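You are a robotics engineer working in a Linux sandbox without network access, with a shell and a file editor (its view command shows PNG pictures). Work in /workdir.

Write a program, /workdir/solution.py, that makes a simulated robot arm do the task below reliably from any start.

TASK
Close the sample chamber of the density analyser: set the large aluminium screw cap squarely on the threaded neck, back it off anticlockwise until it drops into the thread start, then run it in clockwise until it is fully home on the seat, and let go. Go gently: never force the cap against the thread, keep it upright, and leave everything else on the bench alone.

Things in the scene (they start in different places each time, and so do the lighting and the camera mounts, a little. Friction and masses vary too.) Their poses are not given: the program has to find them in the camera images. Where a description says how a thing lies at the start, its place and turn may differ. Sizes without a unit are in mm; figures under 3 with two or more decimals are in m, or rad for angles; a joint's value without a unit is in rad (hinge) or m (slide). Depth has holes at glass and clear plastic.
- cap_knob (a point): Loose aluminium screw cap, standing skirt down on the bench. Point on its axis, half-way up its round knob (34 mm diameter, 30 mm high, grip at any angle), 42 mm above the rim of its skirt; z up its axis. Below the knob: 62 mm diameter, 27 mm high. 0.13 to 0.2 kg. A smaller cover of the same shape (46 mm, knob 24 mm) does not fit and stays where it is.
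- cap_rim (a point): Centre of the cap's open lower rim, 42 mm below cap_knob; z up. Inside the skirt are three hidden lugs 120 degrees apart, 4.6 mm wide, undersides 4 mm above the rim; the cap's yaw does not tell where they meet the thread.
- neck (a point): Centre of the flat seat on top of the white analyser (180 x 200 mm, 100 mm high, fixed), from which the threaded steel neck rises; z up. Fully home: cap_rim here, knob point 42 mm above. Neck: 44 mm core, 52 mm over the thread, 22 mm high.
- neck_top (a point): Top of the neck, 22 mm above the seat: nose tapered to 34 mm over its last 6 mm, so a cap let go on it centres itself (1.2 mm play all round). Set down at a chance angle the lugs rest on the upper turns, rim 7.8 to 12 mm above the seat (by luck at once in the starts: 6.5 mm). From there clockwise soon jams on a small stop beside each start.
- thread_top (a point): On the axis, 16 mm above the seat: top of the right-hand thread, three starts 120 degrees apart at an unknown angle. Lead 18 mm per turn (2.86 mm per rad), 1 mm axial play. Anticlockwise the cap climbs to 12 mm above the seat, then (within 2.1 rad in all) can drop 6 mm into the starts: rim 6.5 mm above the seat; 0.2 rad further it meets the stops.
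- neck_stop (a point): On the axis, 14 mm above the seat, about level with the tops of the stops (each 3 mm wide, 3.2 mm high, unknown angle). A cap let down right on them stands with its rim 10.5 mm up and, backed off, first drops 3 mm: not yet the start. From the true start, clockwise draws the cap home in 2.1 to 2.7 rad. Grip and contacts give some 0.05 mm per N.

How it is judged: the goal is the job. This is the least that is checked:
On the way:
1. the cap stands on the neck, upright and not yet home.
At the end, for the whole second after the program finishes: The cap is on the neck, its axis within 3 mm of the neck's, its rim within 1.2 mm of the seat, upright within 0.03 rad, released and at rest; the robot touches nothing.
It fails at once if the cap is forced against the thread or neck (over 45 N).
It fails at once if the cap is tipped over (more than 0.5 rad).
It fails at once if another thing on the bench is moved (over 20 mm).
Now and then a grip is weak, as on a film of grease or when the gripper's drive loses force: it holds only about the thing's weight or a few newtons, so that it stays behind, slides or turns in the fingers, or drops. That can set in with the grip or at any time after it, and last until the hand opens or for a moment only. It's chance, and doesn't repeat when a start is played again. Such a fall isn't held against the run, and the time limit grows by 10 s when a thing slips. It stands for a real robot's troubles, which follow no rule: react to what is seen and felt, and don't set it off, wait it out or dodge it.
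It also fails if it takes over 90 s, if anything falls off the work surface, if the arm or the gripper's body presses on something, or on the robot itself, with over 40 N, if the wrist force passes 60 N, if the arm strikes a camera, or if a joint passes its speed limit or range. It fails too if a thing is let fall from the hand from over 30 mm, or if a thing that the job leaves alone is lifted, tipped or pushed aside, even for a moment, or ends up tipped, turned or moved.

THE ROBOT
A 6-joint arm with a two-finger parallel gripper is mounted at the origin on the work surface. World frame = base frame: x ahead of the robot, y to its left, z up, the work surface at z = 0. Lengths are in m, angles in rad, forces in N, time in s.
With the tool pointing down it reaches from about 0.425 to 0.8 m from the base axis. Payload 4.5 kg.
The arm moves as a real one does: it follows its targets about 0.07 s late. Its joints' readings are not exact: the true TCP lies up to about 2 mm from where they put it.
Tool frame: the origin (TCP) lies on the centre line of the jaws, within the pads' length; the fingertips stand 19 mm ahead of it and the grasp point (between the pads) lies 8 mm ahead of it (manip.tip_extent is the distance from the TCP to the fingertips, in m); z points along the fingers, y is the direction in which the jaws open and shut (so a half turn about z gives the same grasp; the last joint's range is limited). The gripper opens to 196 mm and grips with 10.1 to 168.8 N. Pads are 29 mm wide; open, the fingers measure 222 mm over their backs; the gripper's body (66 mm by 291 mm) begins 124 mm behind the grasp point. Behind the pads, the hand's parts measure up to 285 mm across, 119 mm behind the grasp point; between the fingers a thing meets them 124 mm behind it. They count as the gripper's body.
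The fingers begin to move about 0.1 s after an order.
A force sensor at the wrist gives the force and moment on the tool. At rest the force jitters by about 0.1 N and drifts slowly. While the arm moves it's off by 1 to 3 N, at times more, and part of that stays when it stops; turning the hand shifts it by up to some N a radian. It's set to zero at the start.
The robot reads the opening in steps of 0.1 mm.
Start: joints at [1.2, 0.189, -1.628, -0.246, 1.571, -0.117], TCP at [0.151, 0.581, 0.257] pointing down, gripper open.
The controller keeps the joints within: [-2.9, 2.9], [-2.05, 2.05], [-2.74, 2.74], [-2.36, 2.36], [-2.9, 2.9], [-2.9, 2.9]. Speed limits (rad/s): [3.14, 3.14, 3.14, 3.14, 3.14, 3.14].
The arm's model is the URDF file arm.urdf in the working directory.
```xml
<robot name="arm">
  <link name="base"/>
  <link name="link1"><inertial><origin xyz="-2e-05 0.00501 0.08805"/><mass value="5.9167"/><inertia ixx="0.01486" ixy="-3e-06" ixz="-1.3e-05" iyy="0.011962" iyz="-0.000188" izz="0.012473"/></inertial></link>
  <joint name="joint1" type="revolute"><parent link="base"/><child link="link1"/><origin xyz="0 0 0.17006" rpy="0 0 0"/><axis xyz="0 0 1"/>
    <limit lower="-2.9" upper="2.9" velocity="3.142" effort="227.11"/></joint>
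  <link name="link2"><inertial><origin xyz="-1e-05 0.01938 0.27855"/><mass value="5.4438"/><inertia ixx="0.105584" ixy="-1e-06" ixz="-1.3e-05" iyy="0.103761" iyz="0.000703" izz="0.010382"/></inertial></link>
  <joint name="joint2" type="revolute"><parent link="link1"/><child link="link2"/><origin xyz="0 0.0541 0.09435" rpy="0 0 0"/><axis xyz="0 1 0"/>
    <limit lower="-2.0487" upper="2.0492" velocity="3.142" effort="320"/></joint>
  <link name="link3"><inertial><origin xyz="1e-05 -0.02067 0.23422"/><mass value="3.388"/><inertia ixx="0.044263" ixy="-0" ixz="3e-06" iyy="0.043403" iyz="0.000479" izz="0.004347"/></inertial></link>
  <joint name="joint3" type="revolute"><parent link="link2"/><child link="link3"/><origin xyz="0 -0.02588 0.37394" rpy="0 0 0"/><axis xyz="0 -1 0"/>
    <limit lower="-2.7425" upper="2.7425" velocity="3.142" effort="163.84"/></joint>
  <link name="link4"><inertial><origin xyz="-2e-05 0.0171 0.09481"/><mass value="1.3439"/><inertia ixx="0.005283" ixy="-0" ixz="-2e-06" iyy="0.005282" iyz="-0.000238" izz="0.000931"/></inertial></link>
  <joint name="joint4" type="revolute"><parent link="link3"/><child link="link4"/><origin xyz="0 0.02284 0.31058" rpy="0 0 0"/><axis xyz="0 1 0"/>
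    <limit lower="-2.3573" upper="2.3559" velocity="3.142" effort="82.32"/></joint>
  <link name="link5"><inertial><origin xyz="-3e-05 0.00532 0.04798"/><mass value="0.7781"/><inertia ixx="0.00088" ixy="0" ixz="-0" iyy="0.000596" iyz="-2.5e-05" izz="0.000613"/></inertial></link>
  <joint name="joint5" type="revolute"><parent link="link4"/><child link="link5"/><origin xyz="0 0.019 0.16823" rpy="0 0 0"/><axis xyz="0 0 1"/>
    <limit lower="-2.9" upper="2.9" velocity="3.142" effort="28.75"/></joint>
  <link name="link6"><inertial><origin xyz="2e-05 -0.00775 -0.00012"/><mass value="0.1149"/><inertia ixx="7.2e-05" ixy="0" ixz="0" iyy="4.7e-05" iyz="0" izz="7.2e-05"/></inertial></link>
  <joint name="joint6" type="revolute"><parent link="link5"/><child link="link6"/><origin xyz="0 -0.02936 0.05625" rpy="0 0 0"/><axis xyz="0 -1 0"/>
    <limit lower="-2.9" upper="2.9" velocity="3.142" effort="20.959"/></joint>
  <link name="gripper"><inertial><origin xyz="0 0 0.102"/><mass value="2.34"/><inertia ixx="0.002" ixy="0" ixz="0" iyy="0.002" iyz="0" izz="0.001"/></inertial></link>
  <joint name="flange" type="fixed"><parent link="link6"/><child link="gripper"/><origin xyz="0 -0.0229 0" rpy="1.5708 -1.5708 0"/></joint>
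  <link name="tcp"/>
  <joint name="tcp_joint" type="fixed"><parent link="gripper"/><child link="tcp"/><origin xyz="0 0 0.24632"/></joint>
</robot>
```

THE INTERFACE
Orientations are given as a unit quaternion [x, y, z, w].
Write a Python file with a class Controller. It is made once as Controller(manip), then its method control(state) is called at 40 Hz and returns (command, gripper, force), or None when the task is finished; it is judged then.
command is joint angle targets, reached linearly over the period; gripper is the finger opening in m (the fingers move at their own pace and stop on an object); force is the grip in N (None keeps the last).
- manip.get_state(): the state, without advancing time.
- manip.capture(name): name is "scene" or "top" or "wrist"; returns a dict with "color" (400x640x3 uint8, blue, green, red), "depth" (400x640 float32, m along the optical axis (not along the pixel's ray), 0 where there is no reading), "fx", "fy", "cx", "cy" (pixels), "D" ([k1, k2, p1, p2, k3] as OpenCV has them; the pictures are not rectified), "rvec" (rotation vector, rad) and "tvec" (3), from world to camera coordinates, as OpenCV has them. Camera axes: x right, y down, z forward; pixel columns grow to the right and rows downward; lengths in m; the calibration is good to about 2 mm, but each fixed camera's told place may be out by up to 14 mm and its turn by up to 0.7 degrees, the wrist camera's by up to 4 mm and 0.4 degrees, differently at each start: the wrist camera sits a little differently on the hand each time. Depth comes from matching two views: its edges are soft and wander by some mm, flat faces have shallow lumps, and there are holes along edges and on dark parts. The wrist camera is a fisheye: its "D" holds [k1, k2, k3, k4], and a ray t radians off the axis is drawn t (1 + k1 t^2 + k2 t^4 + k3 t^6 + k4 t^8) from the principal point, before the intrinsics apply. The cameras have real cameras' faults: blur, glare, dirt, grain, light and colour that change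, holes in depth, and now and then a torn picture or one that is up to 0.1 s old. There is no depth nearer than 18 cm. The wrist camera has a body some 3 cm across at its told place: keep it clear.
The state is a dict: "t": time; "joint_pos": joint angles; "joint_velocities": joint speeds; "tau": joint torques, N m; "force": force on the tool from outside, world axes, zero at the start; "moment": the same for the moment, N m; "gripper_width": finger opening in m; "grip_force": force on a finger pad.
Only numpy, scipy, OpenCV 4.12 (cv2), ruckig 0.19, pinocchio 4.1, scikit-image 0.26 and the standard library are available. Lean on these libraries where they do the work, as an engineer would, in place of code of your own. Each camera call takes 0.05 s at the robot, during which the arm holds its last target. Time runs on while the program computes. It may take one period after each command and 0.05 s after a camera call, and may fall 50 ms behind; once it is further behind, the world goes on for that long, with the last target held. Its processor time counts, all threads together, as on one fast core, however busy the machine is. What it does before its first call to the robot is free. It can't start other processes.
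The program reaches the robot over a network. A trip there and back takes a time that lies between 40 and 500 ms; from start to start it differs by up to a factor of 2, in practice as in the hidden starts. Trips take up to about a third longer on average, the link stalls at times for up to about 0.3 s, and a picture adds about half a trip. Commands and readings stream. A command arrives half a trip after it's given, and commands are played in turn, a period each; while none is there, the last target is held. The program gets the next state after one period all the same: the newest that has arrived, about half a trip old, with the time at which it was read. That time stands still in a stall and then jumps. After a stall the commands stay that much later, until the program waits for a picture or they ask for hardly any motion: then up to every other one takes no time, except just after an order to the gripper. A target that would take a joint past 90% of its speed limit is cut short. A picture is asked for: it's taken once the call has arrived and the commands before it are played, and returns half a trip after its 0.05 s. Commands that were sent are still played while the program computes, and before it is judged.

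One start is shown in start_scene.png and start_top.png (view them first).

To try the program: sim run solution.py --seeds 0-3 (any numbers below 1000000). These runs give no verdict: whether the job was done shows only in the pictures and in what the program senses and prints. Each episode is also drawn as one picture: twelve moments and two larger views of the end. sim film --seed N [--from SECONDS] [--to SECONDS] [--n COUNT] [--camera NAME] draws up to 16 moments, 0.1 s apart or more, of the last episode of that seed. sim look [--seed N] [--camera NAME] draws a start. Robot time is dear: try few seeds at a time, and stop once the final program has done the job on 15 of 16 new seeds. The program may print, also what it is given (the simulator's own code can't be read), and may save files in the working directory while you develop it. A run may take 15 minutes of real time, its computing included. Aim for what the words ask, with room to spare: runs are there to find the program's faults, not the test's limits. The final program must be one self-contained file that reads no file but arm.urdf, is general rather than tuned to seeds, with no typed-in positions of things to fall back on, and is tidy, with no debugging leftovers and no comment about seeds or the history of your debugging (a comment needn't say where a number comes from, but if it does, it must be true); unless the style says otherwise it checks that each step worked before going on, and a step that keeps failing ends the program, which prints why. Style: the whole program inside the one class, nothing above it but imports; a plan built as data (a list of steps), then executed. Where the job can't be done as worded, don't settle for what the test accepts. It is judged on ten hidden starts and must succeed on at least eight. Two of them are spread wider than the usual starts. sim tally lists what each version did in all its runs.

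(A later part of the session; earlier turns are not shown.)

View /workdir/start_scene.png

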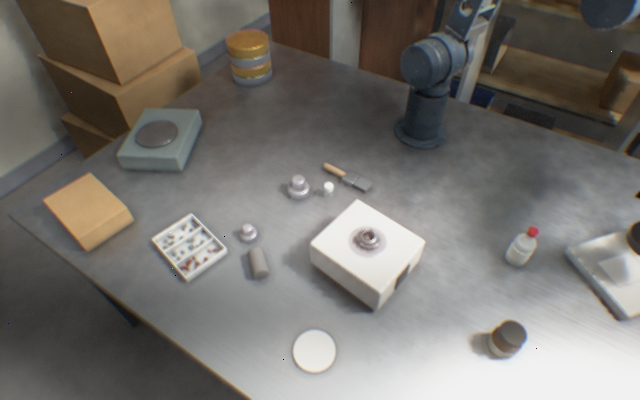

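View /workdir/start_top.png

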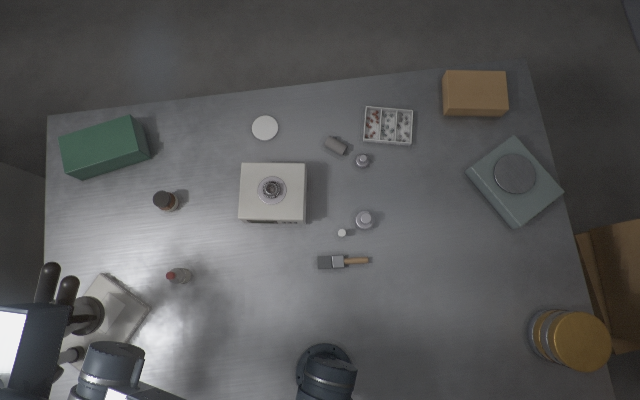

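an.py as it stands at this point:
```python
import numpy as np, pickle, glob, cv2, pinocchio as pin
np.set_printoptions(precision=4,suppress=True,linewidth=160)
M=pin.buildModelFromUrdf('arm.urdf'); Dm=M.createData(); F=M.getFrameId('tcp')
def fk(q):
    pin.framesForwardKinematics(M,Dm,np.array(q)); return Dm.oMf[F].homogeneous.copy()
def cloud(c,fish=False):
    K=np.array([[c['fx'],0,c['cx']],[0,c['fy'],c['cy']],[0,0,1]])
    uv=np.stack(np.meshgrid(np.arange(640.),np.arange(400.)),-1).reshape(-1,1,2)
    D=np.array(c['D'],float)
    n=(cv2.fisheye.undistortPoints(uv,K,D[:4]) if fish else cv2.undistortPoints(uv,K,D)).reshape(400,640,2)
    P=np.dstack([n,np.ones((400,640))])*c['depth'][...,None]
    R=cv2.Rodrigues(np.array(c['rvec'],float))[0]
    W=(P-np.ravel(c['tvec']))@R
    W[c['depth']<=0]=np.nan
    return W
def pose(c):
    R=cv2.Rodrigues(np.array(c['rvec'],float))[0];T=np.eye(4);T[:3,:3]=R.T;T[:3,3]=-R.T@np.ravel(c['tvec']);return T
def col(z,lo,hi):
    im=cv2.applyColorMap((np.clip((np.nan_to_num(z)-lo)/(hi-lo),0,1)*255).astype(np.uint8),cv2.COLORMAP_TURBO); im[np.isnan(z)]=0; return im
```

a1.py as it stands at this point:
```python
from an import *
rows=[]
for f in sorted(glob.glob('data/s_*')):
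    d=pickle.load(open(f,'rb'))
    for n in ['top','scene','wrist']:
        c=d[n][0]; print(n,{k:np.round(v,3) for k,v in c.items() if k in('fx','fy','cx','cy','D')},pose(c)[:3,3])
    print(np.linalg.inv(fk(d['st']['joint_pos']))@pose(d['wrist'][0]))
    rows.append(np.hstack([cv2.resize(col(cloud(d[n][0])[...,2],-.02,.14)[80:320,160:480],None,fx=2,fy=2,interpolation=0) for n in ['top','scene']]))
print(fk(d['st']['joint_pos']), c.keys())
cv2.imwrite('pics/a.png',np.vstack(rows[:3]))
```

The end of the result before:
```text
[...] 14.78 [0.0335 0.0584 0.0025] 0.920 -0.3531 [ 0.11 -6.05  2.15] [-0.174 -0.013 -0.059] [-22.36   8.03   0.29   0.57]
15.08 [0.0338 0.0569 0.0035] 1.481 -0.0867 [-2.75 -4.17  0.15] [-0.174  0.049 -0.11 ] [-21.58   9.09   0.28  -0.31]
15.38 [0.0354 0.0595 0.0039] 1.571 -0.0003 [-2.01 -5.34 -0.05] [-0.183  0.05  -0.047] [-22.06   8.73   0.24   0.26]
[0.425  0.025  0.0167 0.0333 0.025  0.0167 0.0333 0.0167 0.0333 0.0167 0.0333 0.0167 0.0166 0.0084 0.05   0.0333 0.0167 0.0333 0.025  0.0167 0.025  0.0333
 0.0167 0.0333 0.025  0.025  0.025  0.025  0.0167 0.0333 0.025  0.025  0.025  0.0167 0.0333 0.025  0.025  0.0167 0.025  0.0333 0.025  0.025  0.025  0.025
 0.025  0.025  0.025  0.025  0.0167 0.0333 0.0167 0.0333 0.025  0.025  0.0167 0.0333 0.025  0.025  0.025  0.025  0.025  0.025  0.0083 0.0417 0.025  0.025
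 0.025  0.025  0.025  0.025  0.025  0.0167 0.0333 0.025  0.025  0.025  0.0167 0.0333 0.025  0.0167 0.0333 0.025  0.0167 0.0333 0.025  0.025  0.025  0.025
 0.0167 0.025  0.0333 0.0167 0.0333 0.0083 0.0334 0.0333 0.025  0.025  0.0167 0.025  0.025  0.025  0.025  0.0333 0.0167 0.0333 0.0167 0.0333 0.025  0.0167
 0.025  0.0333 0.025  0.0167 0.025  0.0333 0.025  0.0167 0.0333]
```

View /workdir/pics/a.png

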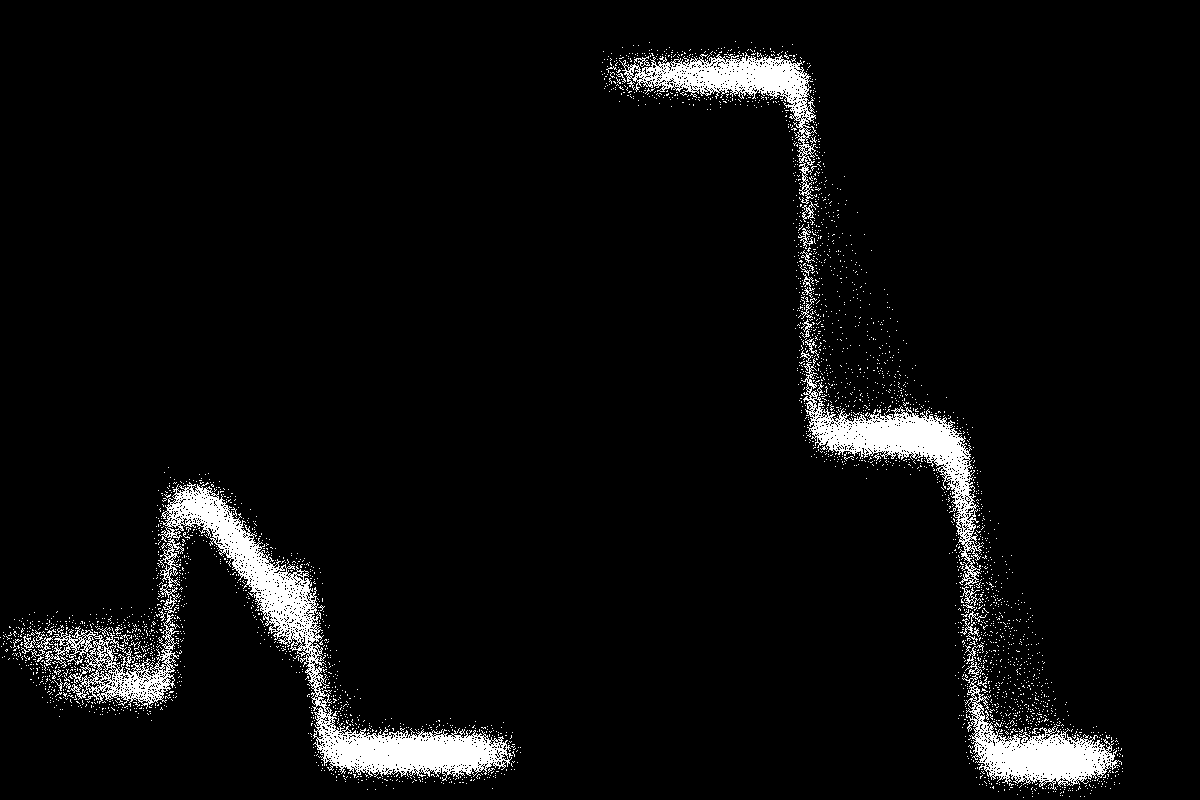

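```bash
cd /workdir; cat > solution.py <<'E'
import cv2
import numpy as np
import pinocchio as pin
import ruckig
from scipy.optimize import least_squares
from scipy.spatial.transform import Rotation


class Controller:
    """Screws the large cap onto the density analyser.

    The tool always points down, so a pose is [x, y, z, spin]: the TCP and the angle of the last
    joint, which grows clockwise seen from above. The knob is held with the fingertips on the
    cap's shoulder, so under load the hand's height tells the rim's height even if the grip slips.
    Steps and motions are generators that yield one command per period.
    """

    class StepFailed(Exception):
        """A step did not do what it should; the message says why."""

    PERIOD = 0.025
    MAX_FAILURES = 3            # of any one step

    # The parts. Outlines are (radius, height) corners from the axis outwards.
    KNOB_DIAMETER, SHOULDER, CAP_HEIGHT = 0.034, 0.027, 0.057
    ANALYSER_HEIGHT, NECK_HEIGHT = 0.100, 0.022
    CAP_OUTLINE = ((0, .057), (.017, .057), (.017, .027), (.031, .027), (.031, 0), (.042, 0))
    NECK_OUTLINE = ((0, .008), (.014, .008), (.014, .022), (.017, .022), (.022, .016),
                    (.026, .014), (.026, 0), (.075, 0))
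    LEAD = 0.018 / (2 * np.pi)  # m per rad
    RIM_ON_TOP = 0.012          # rim above the seat with the lugs on top of the thread
    RIM_IN_START = 0.0073       # below this the lugs are in the starts
    RIM_HOME = 0.001            # below this the cap counts as seated

    # The hand.
    TRANSIT_Z = 0.47            # clears tall bench equipment
    SEARCH_Z = 0.30
    VIEW_DISTANCE = 0.10        # TCP above the base of a thing that is being measured
    WORK_SPIN = -0.25           # leaves the last joint room for both backing off and running in
    SPIN_LIMIT = 2.7
    WIDE, AROUND_KNOB, SHUT = 0.10, 0.044, 0.02
    GRIP = 18.0

    # Contact.
    CREEP = 0.003               # m/s while feeling for a surface
    Z_LEASH, SPIN_LEASH = 0.0006, 0.08  # furthest a command may lead the readings
    TOUCH, PRELOAD, OVERLOAD = 2.5, 6.0, 25.0
    ADMITTANCE = 0.00012        # m/s per N
    STOP_TORQUE = 0.14

    def __init__(self, manip):
        self.manip = manip
        self.model = pin.buildModelFromUrdf("arm.urdf")
        self.data = self.model.createData()
        self.tcp = self.model.getFrameId("tcp")
        self.rays = {}
        self.state = self.joints = self.pose = None
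        self.fresh = True
        self.opening = self.WIDE
        self.holding = False
        self.force_zero, self.torque_zero = np.zeros(3), 0.0
        self.neck = self.cap = None     # seat centre and rim centre, as the cameras see them
        self.tcp_over_rim = None        # TCP height less the seen rim height, when gripping
        self.grasp_spin = self.WORK_SPIN

        loose = lambda: not self.on_neck(self.cap)
        not_started = lambda: self.rim() > self.RIM_IN_START
        # name, action, needed only if, step to go on from after a failure
        self.plan = [
            ("survey", self.survey, None, "survey"),
            ("leave start", self.leave_start, None, None),
            ("measure neck", self.measure_neck, None, "measure neck"),
            ("find cap", self.find_cap, lambda: self.cap is None, "find cap"),
            ("measure cap", self.measure_cap, None, "find cap"),
            ("grasp", self.grasp, None, "find cap"),
            ("lift", self.lift, loose, "find cap"),
            ("carry", self.carry, loose, "find cap"),
            ("set down", self.set_down, None, "find cap"),
            ("back off", self.back_off, not_started, "find cap"),
            ("run in", self.run_in, None, "find cap"),
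            ("let go", self.let_go, None, "let go"),
            ("inspect", self.inspect, None, "find cap"),
        ]
        self.commands = self.execute()

    def control(self, state):
        if self.state is None:
            self.joints = np.array(state["joint_pos"])
            self.pose = self.pose_of(self.joints)
        else:
            self.fresh = state["t"] > self.state["t"]
        self.state = state
        return next(self.commands, None)

    def execute(self):
        names = [step[0] for step in self.plan]
        failures = dict.fromkeys(names, 0)
        index = 0
        while index < len(self.plan):
            name, action, needed, resume = self.plan[index]
            index += 1
            if needed and not needed():
                continue
            try:
                yield from action()
                print(f"{self.state['t']:5.1f} s  {name}: done")
            except self.StepFailed as why:
                print(f"{self.state['t']:5.1f} s  {name} failed: {why}")
                failures[name] += 1
                try:
                    yield from self.let_go()
                except self.StepFailed as trouble:
                    print(f"Giving up: could not get clear: {trouble}")
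                    return
                if resume is None or failures[name] >= self.MAX_FAILURES:
                    print(f"Giving up at '{name}': {why}")
                    return
                index = names.index(resume)
        print("The cap is home.")

    def require(self, condition, why):
        if not condition:
            raise self.StepFailed(why)

    # ------------------------------------------------------------------ steps

    def survey(self):
        """Finds neck and cap roughly with the fixed cameras."""
        yield from self.hold(0.05)
        clouds = [self.levelled_cloud(name) for name in ("top", "scene")]
        self.neck = self.search(clouds, self.NECK_OUTLINE, [self.ANALYSER_HEIGHT], 0.0055)
        self.require(self.neck is not None, "no neck in sight")
        self.cap = self.search(clouds, self.CAP_OUTLINE, [0.0], 0.009)

    def leave_start(self):
        """Goes straight up, then swings round to the analyser above everything."""
        yield from self.move(z=self.TRANSIT_Z)
        swung = self.neck[:2] * np.hypot(*self.pose[:2]) / np.hypot(*self.neck[:2])
        yield from self.move(xy=swung, spin=-np.pi / 2)

    def measure_neck(self):
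        self.neck, _ = yield from self.measure(self.neck, self.NECK_OUTLINE, -0.006)
        self.tcp_over_rim = (self.SHOULDER + self.manip.tip_extent
                             + self.ANALYSER_HEIGHT - self.neck[2])

    def find_cap(self):
        """Looks for a lost cap on the bench, on the analyser and on the neck."""
        yield from self.move(z=self.SEARCH_Z)
        levels = [0.0, self.ANALYSER_HEIGHT, self.ANALYSER_HEIGHT + self.RIM_ON_TOP]
        for spin in (-np.pi / 2, np.pi / 2):
            yield from self.move(spin=spin)
            yield from self.settle()
            clouds = [self.levelled_cloud(name) for name in ("wrist", "scene", "top")]
            self.cap = self.search(clouds, self.CAP_OUTLINE, levels, 0.009)
            if self.cap is not None:
                return
        raise self.StepFailed("no upright cap in sight")

    def measure_cap(self):
        rough, self.cap = self.cap, None
        self.cap, points = yield from self.measure(rough, self.CAP_OUTLINE, 0.016)
        self.grasp_spin = self.WORK_SPIN if self.on_neck(self.cap) else self.roomiest_spin(points)

    def grasp(self):
        """Feels for the shoulder with the fingertips, then closes on the knob."""
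        self.opening = self.AROUND_KNOB
        shoulder_z = self.cap[2] + self.tcp_over_rim
        yield from self.move(xy=self.cap[:2], z=shoulder_z + 0.04, spin=self.grasp_spin)
        yield from self.wait_for_fingers(self.AROUND_KNOB)
        yield from self.move(z=shoulder_z + 0.004, speed=0.08)
        yield from self.tare()
        yield from self.touch_down(shoulder_z - 0.005)
        shoulder_z = yield from self.unload()
        self.require(abs(shoulder_z - self.cap[2] - self.tcp_over_rim) < 0.0035,
                     "the shoulder is not where it was seen")
        self.tcp_over_rim = shoulder_z - self.cap[2]
        self.opening = self.SHUT
        yield from self.wait_for_fingers(self.KNOB_DIAMETER)
        yield from self.hold(0.2)
        self.holding = True

    def lift(self):
        """Lifts the cap a little and makes sure that it came along."""
        bench_z = self.pose[2]
        yield from self.move(z=bench_z + 0.012, speed=0.08)
        sag = yield from self.sag()
        if sag > 0.002:
            yield from self.move(z=bench_z + min(sag + 0.001, 0.012), speed=0.04)
            raise self.StepFailed(f"the cap slid {sag * 1000:.0f} mm in the fingers")

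    def carry(self):
        """Takes the cap over the neck, high enough to clear it even if the knob slides."""
        self.cap = None
        yield from self.move(z=self.z_for_rim(self.NECK_HEIGHT + 0.03), speed=0.25)
        yield from self.move(xy=self.neck[:2], spin=self.WORK_SPIN, speed=0.3)
        for rim in (self.NECK_HEIGHT + 0.002, self.RIM_ON_TOP + 0.0015):
            sag = yield from self.sag()
            yield from self.move(z=self.z_for_rim(rim + max(sag, 0)), speed=0.06)
        self.cap = self.neck + [0, 0, self.RIM_ON_TOP]

    def set_down(self):
        """Centres the cap and lowers it until the lugs bear on the thread."""
        yield from self.move(xy=self.neck[:2], speed=0.01)
        yield from self.tare()
        yield from self.touch_down(self.z_for_rim(-0.002))
        self.require(self.rim() < self.RIM_ON_TOP + 0.001,
                     f"contact {self.rim() * 1000:.1f} mm above the seat is too high")

    def back_off(self):
        """Turns anticlockwise, pressing lightly, until the cap drops into the thread starts."""
        start_rim = peak = self.rim()
        mark_rim, mark_spin = start_rim, self.pose[3]
        while True:
            rim = self.rim()
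            peak = max(peak, rim)
            if self.load() > self.TOUCH:
                if rim < self.RIM_IN_START + 0.0007 and peak - rim > 0.0043:
                    return
                if self.torque() < -self.STOP_TORQUE:
                    self.require(rim < self.RIM_IN_START + 0.001, "the cap will not turn back")
                    return
            if abs(rim - mark_rim) > 0.0006:
                mark_rim, mark_spin = rim, self.pose[3]
            self.require(mark_spin - self.pose[3] < 0.8, "the cap does not turn with the fingers")
            self.require(rim > 0.004, "the cap sank without meeting the thread")
            near_stop = rim < self.RIM_IN_START + 0.001 and self.WORK_SPIN - self.pose[3] < 0.3
            near_edge = rim > self.RIM_ON_TOP - 0.0008
            yield from self.screw(-0.15 if near_stop else -0.25 if near_edge else -0.45)

    def run_in(self):
        """Turns clockwise, following the lead, until the cap is just snug on the seat."""
        first_spin = mark_spin = self.pose[3]
        mark_rim = self.rim()
        while self.torque() < self.STOP_TORQUE:
            rim = self.rim()
            if mark_rim - rim > 0.0006:
                mark_rim, mark_spin = rim, self.pose[3]
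            self.require(self.pose[3] - mark_spin < 0.9, "the cap does not turn with the fingers")
            careful = rim < 0.0006 or self.pose[3] - first_spin < 0.3
            yield from self.screw(0.2 if careful else 0.5)
        self.require(self.rim() < self.RIM_HOME,
                     f"the cap jammed {self.rim() * 1000:.1f} mm above the seat")

    def let_go(self):
        """Stops pressing, opens the hand and rises clear of the knob."""
        self.holding = False
        self.pose = self.measured_pose()
        if self.opening < self.WIDE:
            self.opening = self.AROUND_KNOB
            yield from self.wait_for_fingers(self.AROUND_KNOB)
            yield from self.move(z=self.pose[2] + 0.045, speed=0.2, guarded=False)
            self.opening = self.WIDE

    def inspect(self):
        rough, self.cap = self.cap, None
        self.cap, _ = yield from self.measure(self.neck.copy(), self.CAP_OUTLINE, 0.016)
        gap = self.cap[2] - self.neck[2]
        print(f"rim seen {gap * 1000:.1f} mm above the seat, "
              f"{np.hypot(*(self.cap - self.neck)[:2]) * 1000:.1f} mm off its axis")
        self.require(self.on_neck(self.cap) and gap < self.RIM_HOME, "the cap is not home")

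    # ------------------------------------------------------------------ contact

    def on_neck(self, cap):
        offset = cap - self.neck
        return np.hypot(*offset[:2]) < 0.003 and offset[2] < self.RIM_ON_TOP + 0.002

    def z_for_rim(self, rim):
        return self.neck[2] + self.tcp_over_rim + rim

    def rim(self):
        """Height of the held cap's rim above the seat."""
        return self.measured_pose()[2] - self.z_for_rim(0)

    def load(self):
        return self.state["force"][2] - self.force_zero[2]

    def torque(self):
        """Moment on the tool that opposes a clockwise turn."""
        return self.state["moment"][2] - self.torque_zero

    def tare(self):
        yield from self.settle()
        readings = []
        for _ in range(5):
            yield from self.hold(self.PERIOD)
            readings.append([*self.state["force"], self.state["moment"][2]])
        mean = np.mean(readings, axis=0)
        self.force_zero, self.torque_zero = mean[:3], mean[3]

    def nudge(self, z_speed, spin_speed=0.0):
        """One period of contact motion, leashed to the readings so that delay cannot build force."""
        force = np.linalg.norm(self.state["force"] - self.force_zero)
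        self.require(force < self.OVERLOAD, f"too much force, {force:.0f} N")
        pose, actual = self.pose.copy(), self.measured_pose()
        if self.fresh:
            pose[2] = np.clip(pose[2] + z_speed * self.PERIOD,
                              actual[2] - self.Z_LEASH, actual[2] + self.Z_LEASH)
            pose[3] += spin_speed * self.PERIOD
        yield from self.command(pose)

    def touch_down(self, lowest_z):
        while self.load() < self.TOUCH:
            self.require(self.pose[2] > lowest_z, "felt nothing where contact was expected")
            yield from self.nudge(-self.CREEP)
        self.pose[2] = self.measured_pose()[2]

    def unload(self):
        """Rises until the contact is just gone and returns the height there."""
        yield from self.hold(0.25)
        highest_z = self.pose[2] + 0.002
        while self.load() > 0.5 * self.TOUCH:
            self.require(self.pose[2] < highest_z, "the contact does not let up")
            yield from self.nudge(0.3 * self.CREEP)
        return self.measured_pose()[2]

    def screw(self, speed):
        """One period of turning under a light load; without contact the cap sinks instead."""
        self.require(abs(self.pose[3]) < self.SPIN_LIMIT, "the wrist has no more turn left")
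        load = self.load()
        if load < self.TOUCH:
            yield from self.nudge(-self.CREEP if load < 0.5 * self.TOUCH else -0.3 * self.CREEP)
            return
        speed *= np.interp(load / self.PRELOAD, [0.3, 0.8, 1.6, 2.5], [0, 1, 1, 0])
        if abs(self.pose[3] - self.measured_pose()[3]) > self.SPIN_LEASH:
            speed = 0.0
        lead = self.LEAD if self.rim() > 0.0002 else 0.0
        yield from self.nudge(self.ADMITTANCE * (load - self.PRELOAD) - lead * speed, speed)

    # ------------------------------------------------------------------ motion

    def pose_of(self, joints):
        pin.framesForwardKinematics(self.model, self.data, np.asarray(joints))
        return np.append(self.data.oMf[self.tcp].translation, joints[5])

    def measured_pose(self):
        return self.pose_of(self.state["joint_pos"])

    def joints_for(self, pose):
        joints = np.append(self.joints[:5], pose[3])
        for _ in range(30):
            jacobian = pin.computeFrameJacobian(self.model, self.data, joints, self.tcp,
                                                pin.LOCAL_WORLD_ALIGNED)
            frame = pin.updateFramePlacement(self.model, self.data, self.tcp)
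            error = np.append(pose[:3] - frame.translation,
                              np.cross(frame.rotation[:, 2], [0, 0, -1])[:2])
            if np.abs(error).max() < 1e-6:
                break
            joints[:5] += np.linalg.solve(jacobian[:5, :5], error)
        self.require(np.abs(error).max() < 1e-6
                     and np.all(np.abs(joints) < self.model.upperPositionLimit - 0.01),
                     "the pose is out of reach")
        return joints

    def command(self, pose):
        if self.holding:
            self.require(self.state["gripper_width"] > self.KNOB_DIAMETER - 0.004,
                         "the cap has left the fingers")
        self.joints = self.joints_for(pose)
        self.pose = np.array(pose)
        yield self.joints, self.opening, self.GRIP

    def hold(self, seconds):
        for _ in range(round(seconds / self.PERIOD)):
            yield from self.command(self.pose)

    def wait_until(self, condition, why, seconds=3.0):
        for _ in range(round(seconds / self.PERIOD)):
            if condition():
                return
            yield from self.command(self.pose)
        raise self.StepFailed(why)

    def settle(self):
        yield from self.wait_until(
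            lambda: np.abs(self.state["joint_pos"] - self.joints).max() < 0.002
            and np.abs(self.state["joint_velocities"]).max() < 0.004, "the arm does not come to rest")

    def wait_for_fingers(self, width):
        yield from self.wait_until(lambda: abs(self.state["gripper_width"] - width) < 0.002,
                                   f"the fingers did not stop at {width * 1000:.0f} mm")

    def move(self, xy=None, z=None, spin=None, speed=0.45, guarded=True):
        """Jerk-limited move, straight in cylinder coordinates about the base."""
        x, y = self.pose[:2]
        start = [np.arctan2(y, x), np.hypot(x, y), *self.pose[2:]]
        x, y = self.pose[:2] if xy is None else xy
        goal = [np.arctan2(y, x), np.hypot(x, y),
                start[2] if z is None else z, start[3] if spin is None else spin]
        limits = np.array([speed / 0.6, speed, speed, 2.3])
        request = ruckig.InputParameter(4)
        request.current_position, request.target_position = start, goal
        request.max_velocity, request.max_acceleration = limits, 3 * limits
        request.max_jerk = 25 * limits
        request.synchronization = ruckig.Synchronization.Phase
        path = ruckig.Trajectory(4)
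        ruckig.Ruckig(4).calculate(request, path)
        force_before = np.array(self.state["force"])
        for t in np.arange(0, path.duration, self.PERIOD) + self.PERIOD:
            force = np.linalg.norm(self.state["force"] - force_before)
            self.require(not guarded or force < self.OVERLOAD, "the hand ran into something")
            angle, radius, height, turn = path.at_time(min(t, path.duration))[0]
            yield from self.command([radius * np.cos(angle), radius * np.sin(angle), height, turn])

    # ------------------------------------------------------------------ vision

    def cloud(self, name):
        """World points seen by a camera, and the camera's place."""
        shot = self.manip.capture(name)
        if name not in self.rays:
            intrinsics = np.array([[shot["fx"], 0, shot["cx"]], [0, shot["fy"], shot["cy"]], [0, 0, 1]])
            pixels = np.indices(shot["depth"].shape)[::-1].reshape(2, -1).T.astype(float, order="C")
            undistort = cv2.fisheye.undistortPoints if name == "wrist" else cv2.undistortPoints
            flat = undistort(pixels[:, None], intrinsics, np.array(shot["D"], float))[:, 0]
            self.rays[name] = np.column_stack([flat, np.ones(len(flat))])
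        depth = shot["depth"].ravel()
        rotation = cv2.Rodrigues(np.array(shot["rvec"], float))[0]
        eye = -rotation.T @ np.ravel(shot["tvec"])
        return (self.rays[name][depth > 0] * depth[depth > 0, None]) @ rotation + eye, eye

    def levelled_cloud(self, name):
        """Points within the arm's reach, turned and shifted so that the bench is at z = 0."""
        points, eye = self.cloud(name)
        reach = np.hypot(points[:, 0], points[:, 1])
        points = points[(reach > 0.25) & (reach < 0.92) & (points[:, 0] > 0)]
        sample = points[::7]
        design, plane = np.column_stack([sample[:, :2], np.ones(len(sample))]), np.zeros(3)
        for band in (0.04, 0.015, 0.008, 0.005):
            bench = np.abs(design @ plane - sample[:, 2]) < band
            if bench.sum() < 100:
                return points
            plane = np.linalg.lstsq(design[bench], sample[bench, 2], rcond=None)[0]
        tilt = Rotation.align_vectors([[0, 0, 1]], [[-plane[0], -plane[1], 1]])[0]
        points = tilt.apply(points - eye) + eye
        return points - [0, 0, np.median(points[::7][bench, 2])]

    def search(self, clouds, outline, levels, tolerance):
        """Base centre of the best match of an upright round thing in the clouds' height maps."""
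        cell, shape, origin = 0.003, (320, 640), np.array([0, -0.96])
        radii, heights = np.transpose(outline)
        half = int(radii[-1] / cell)
        radius = np.hypot(*np.mgrid[-half:half + 1, -half:half + 1]) * cell
        disc = (radius <= radii[-1]).astype(float)
        template = cv2.GaussianBlur(np.interp(radius, radii, heights), (0, 0), 1) * disc
        correlate = lambda image, kernel: cv2.filter2D(image, -1, kernel, borderType=cv2.BORDER_CONSTANT)
        best, best_cost = None, tolerance ** 2
        for points in clouds:
            cells = np.ravel_multi_index(((points[:, :2] - origin) / cell).astype(int).T, shape, "clip")
            count = np.bincount(cells, minlength=np.prod(shape)).reshape(shape)
            height = np.bincount(cells, points[:, 2], np.prod(shape)).reshape(shape) / np.maximum(count, 1)
            seen = (count > 0).astype(float)
            area = np.maximum(correlate(seen, disc), 1)
            base = (correlate(height, disc) - correlate(seen, template)) / area
            cost = (correlate(height ** 2, disc) - 2 * correlate(height, template)
                    + correlate(seen, template ** 2)) / area - base ** 2
            spread = correlate(seen, template ** 2) / area - (correlate(seen, template) / area) ** 2
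            valid = ((area > 0.3 * disc.sum()) & (spread > 0.5 * template[disc > 0].var())
                     & np.any([np.abs(base - level) < 0.006 for level in levels], axis=0))
            index = np.unravel_index(np.where(valid, cost, np.inf).argmin(), shape)
            if valid[index] and cost[index] < best_cost:
                best = np.append(origin + (np.array(index) + 0.5) * cell, base[index])
                best_cost = cost[index]
        return best

    @staticmethod
    def outline_distance(centre, points, outline):
        """Distance of each point from the surface that the outline sweeps round the centre."""
        offset = points - centre
        corners, edges = np.array(outline[:-1]), np.diff(outline, axis=0)
        away = np.column_stack([np.hypot(offset[:, 0], offset[:, 1]), offset[:, 2]])[:, None] - corners
        along = np.clip((away * edges).sum(2) / (edges ** 2).sum(1), 0, 1)
        return np.linalg.norm(away - along[..., None] * edges, axis=2).min(1)

    def fit(self, points, centre, outline, floor):
        """Base centre that fits the outline to the points more than `floor` above the base."""
        for scale in (0.005, 0.002, 0.001):
            offset = points - centre
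            near = points[(np.hypot(offset[:, 0], offset[:, 1]) < 0.033 + 3 * scale)
                          & (offset[:, 2] > floor) & (offset[:, 2] < 0.08)]
            if len(near) < 300:
                return None
            near = near[::len(near) // 2000 + 1]
            centre = least_squares(self.outline_distance, centre, args=(near, outline), loss="soft_l1",
                                   f_scale=scale, x_scale=0.001, ftol=1e-4, max_nfev=25).x
        good = np.mean(self.outline_distance(centre, near, outline) < 0.002) > 0.7
        return centre if good else None

    def measure(self, rough, outline, floor):
        """Fits a thing in two wrist views half a turn apart, which cancels the camera's offset."""
        self.opening = self.WIDE
        view_z = rough[2] + self.VIEW_DISTANCE + 0.5 * max(height for _, height in outline)
        if np.hypot(*(rough[:2] - self.pose[:2])) > 0.02:
            view_z = max(view_z, self.ANALYSER_HEIGHT + 0.08)
            yield from self.move(z=max(view_z, self.pose[2]))
        first = np.copysign(np.pi / 2, self.pose[3])
        centres, clouds = [], []
        for spin in (first, -first):
            yield from self.move(xy=rough[:2], z=view_z, spin=spin)
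            yield from self.settle()
            for _ in range(3):
                points = np.vstack([self.cloud("wrist")[0] for _ in range(2)])
                points = points[np.abs(points[:, :2] - rough[:2]).max(1) < 0.1]
                centre = self.fit(points, rough, outline, floor)
                if centre is not None:
                    break
            self.require(centre is not None, "what the wrist camera sees has the wrong shape")
            centres.append(centre)
            clouds.append(points)
        self.require(np.linalg.norm(centres[0] - centres[1]) < 0.018, "the two views disagree")
        middle = np.mean(centres, axis=0)
        return middle, np.vstack([points - centre for points, centre in zip(clouds, centres)])

    def roomiest_spin(self, points):
        """The spin at which the fingers stay furthest from things round the cap (points about it)."""
        obstacles = points[(points[:, 2] > self.SHOULDER - 0.005)
                           & (np.hypot(points[:, 0], points[:, 1]) > 0.036), :2]
        spins = self.WORK_SPIN + np.array([0, -1, 1, -2, 2, -3, 3, 4]) * np.pi / 8
        crowding = []
        for spin in spins:
            self.pose_of(np.append(self.joints[:5], spin))
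            local = np.abs(obstacles @ self.data.oMf[self.tcp].rotation[:2, :2])
            crowding.append(np.sum((local[:, 0] < 0.025) & (local[:, 1] < 0.06)) // 50)
        return spins[np.argmin(crowding)]

    def sag(self):
        """How far the cap has slid down in the fingers, by the wrist camera."""
        yield from self.settle()
        for _ in range(3):
            points = self.cloud("wrist")[0]
            actual = self.measured_pose()
            offset = points - [*actual[:2], actual[2] - self.tcp_over_rim]
            top = offset[(np.hypot(offset[:, 0], offset[:, 1]) < 0.009)
                         & (np.abs(offset[:, 2] - 0.04) < 0.025), 2]
            if len(top) > 15:
                return self.CAP_HEIGHT - np.median(top)
        print("the knob cannot be seen; going on by feel")
        return 0.0
E
cat > devtail.py <<'E'

import pickle, time
_Base = Controller
class Controller(_Base):
    def __init__(s, m):
        outer = s; s.log = []; s.pics = []; s.marks=[]; s.cur=''
        class W:
            tip_extent = m.tip_extent
            def capture(w, n):
                c = m.capture(n); outer.pics.append((n, c, outer.state, outer.cur)); return c
        super().__init__(W())
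        def wrap(n, a):
            def g():
                s.cur = n
                yield from a()
            return g
        s.plan = [(n, wrap(n, a), *r) for n, a, *r in s.plan]
        s.fn='data/r_%d.pkl' % time.time_ns(); print(s.fn)
    def sag(s):
        v = yield from super().sag(); print('   sag %.1f' % (v*1000)); return v
    def control(s, st):
        c = super().control(st)
        z0 = s.z_for_rim(0) if s.tcp_over_rim is not None else 0
        s.log.append((st, s.cur, s.pose.copy(), s.measured_pose(), z0, s.force_zero, s.torque_zero))
        if c is None:
            pickle.dump((s.log, s.pics), open(s.fn, 'wb')); print('neck', s.neck, 'tor', s.tcp_over_rim)
        return c
E
cat > plot.py <<'E'
from an import *
import sys
def plot(f,steps):
    log,_=pickle.load(open(f,'rb'));L=[l for l in log if l[1] in steps]
    t=np.array([l[0]['t'] for l in L]);W=1400;Hh=420
    im=np.full((Hh,W,3),255,np.uint8);X=((t-t[0])/(t[-1]-t[0])*(W-40)+30)
    for v in range(-10,31,5):
        y=int(Hh-(v+10)*10-10);cv2.line(im,(0,y),(W,y),(220,220,220));cv2.putText(im,str(v),(0,y),0,.4,(0,0,0))
    for s in range(int(t[0])+1,int(t[-1])+1):
        x=int(np.interp(s,t,X));cv2.line(im,(x,0),(x,Hh),(235,235,235));cv2.putText(im,str(s),(x,Hh-2),0,.35,(0,0,0))
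    S={'rim mm':([(l[3][2]-l[4])*1e3 for l in L],(0,0,0)),'Fz':([l[0]['force'][2]-l[5][2] for l in L],(0,0,255)),'Fxy':([np.hypot(*(l[0]['force']-l[5])[:2]) for l in L],(0,180,255)),
       'Mz*50':([(l[0]['moment'][2]-l[6])*50 for l in L],(255,0,0)),'spin*4':([l[3][3]*4 for l in L],(0,160,0)),'grip':([l[0]['grip_force'] for l in L],(200,100,200))}
    for i,(k,(v,c)) in enumerate(S.items()):
        cv2.polylines(im,[np.c_[X,Hh-(np.clip(v,-12,32)+10)*10-10].astype(np.int32)],False,c,1,cv2.LINE_AA);cv2.putText(im,k,(60+90*i,14),0,.5,c)
    cv2.putText(im,f,(700,14),0,.5,(0,0,0))
    for i in range(1,len(L)):
        if L[i][1]!=L[i-1][1]: cv2.line(im,(int(X[i]),20),(int(X[i]),Hh),(120,120,120));cv2.putText(im,L[i][1],(int(X[i]),32),0,.45,(0,0,0))
    return im
fs=sorted(glob.glob('data/r_*'))[-int(sys.argv[1]):] if sys.argv[1].isdigit() else sys.argv[1:]
cv2.imwrite('pics/a.png',np.vstack([plot(f,('grasp','lift','carry','set down','back off','run in','let go')) for f in fs]))
E
cat solution.py devtail.py > dev.py; sim run dev.py --seeds 0-1; python3 plot.py 2
```

View /workdir/pics/a.png

```text
seed 0: stopped at 90.00 s: out of time (90.0 s, 0.29 s of it while the program computed)
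  peaks (forces smoothed over 0.04 s; joint_speed as a share of its limit): {'wrist_N': 8.47, 'joint_speed': 0.73}
  printed:
    data/r_1799224350727707960.pkl
      0.0 s  survey: done
      3.7 s  leave start: done
      7.3 s  measure neck: done
     11.4 s  measure cap: done
seed 1: ran (58.65 s, 0.43 s of it while the program computed)
  peaks (forces smoothed over 0.04 s; joint_speed as a share of its limit): {'wrist_N': 13.11, 'joint_speed': 0.73}
  printed:
    data/r_1799224350727716500.pkl
      0.0 s  survey: done
      3.2 s  leave start: done
      6.7 s  measure neck: done
     11.4 s  measure cap: done
     16.6 s  grasp: done
       sag 0.9
     17.3 s  lift: done
       sag 0.9
       sag 0.9
     23.2 s  carry: done
     25.2 s  set down: done
     28.6 s  back off failed: the cap will not turn back
     33.0 s  measure cap: done
     38.7 s  grasp: done
     40.4 s  set down: done
     41.0 s  back off failed: the cap will not turn back
     45.5 s  measure cap: done
     51.4 s  grasp: done
     53.1 s  set down: done
     56.3 s  back off failed: the cap does not turn with the fingers
    Giving up at 'back off': the cap does not turn with the fingers
    neck [0.56824101 0.26555357 0.10345821] tor 0.043737418691966276
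seed 0 drawn, picture: /workdir/pics/film_9_0.png
seed 1 drawn, picture: /workdir/pics/film_9_1.png
2 run
```

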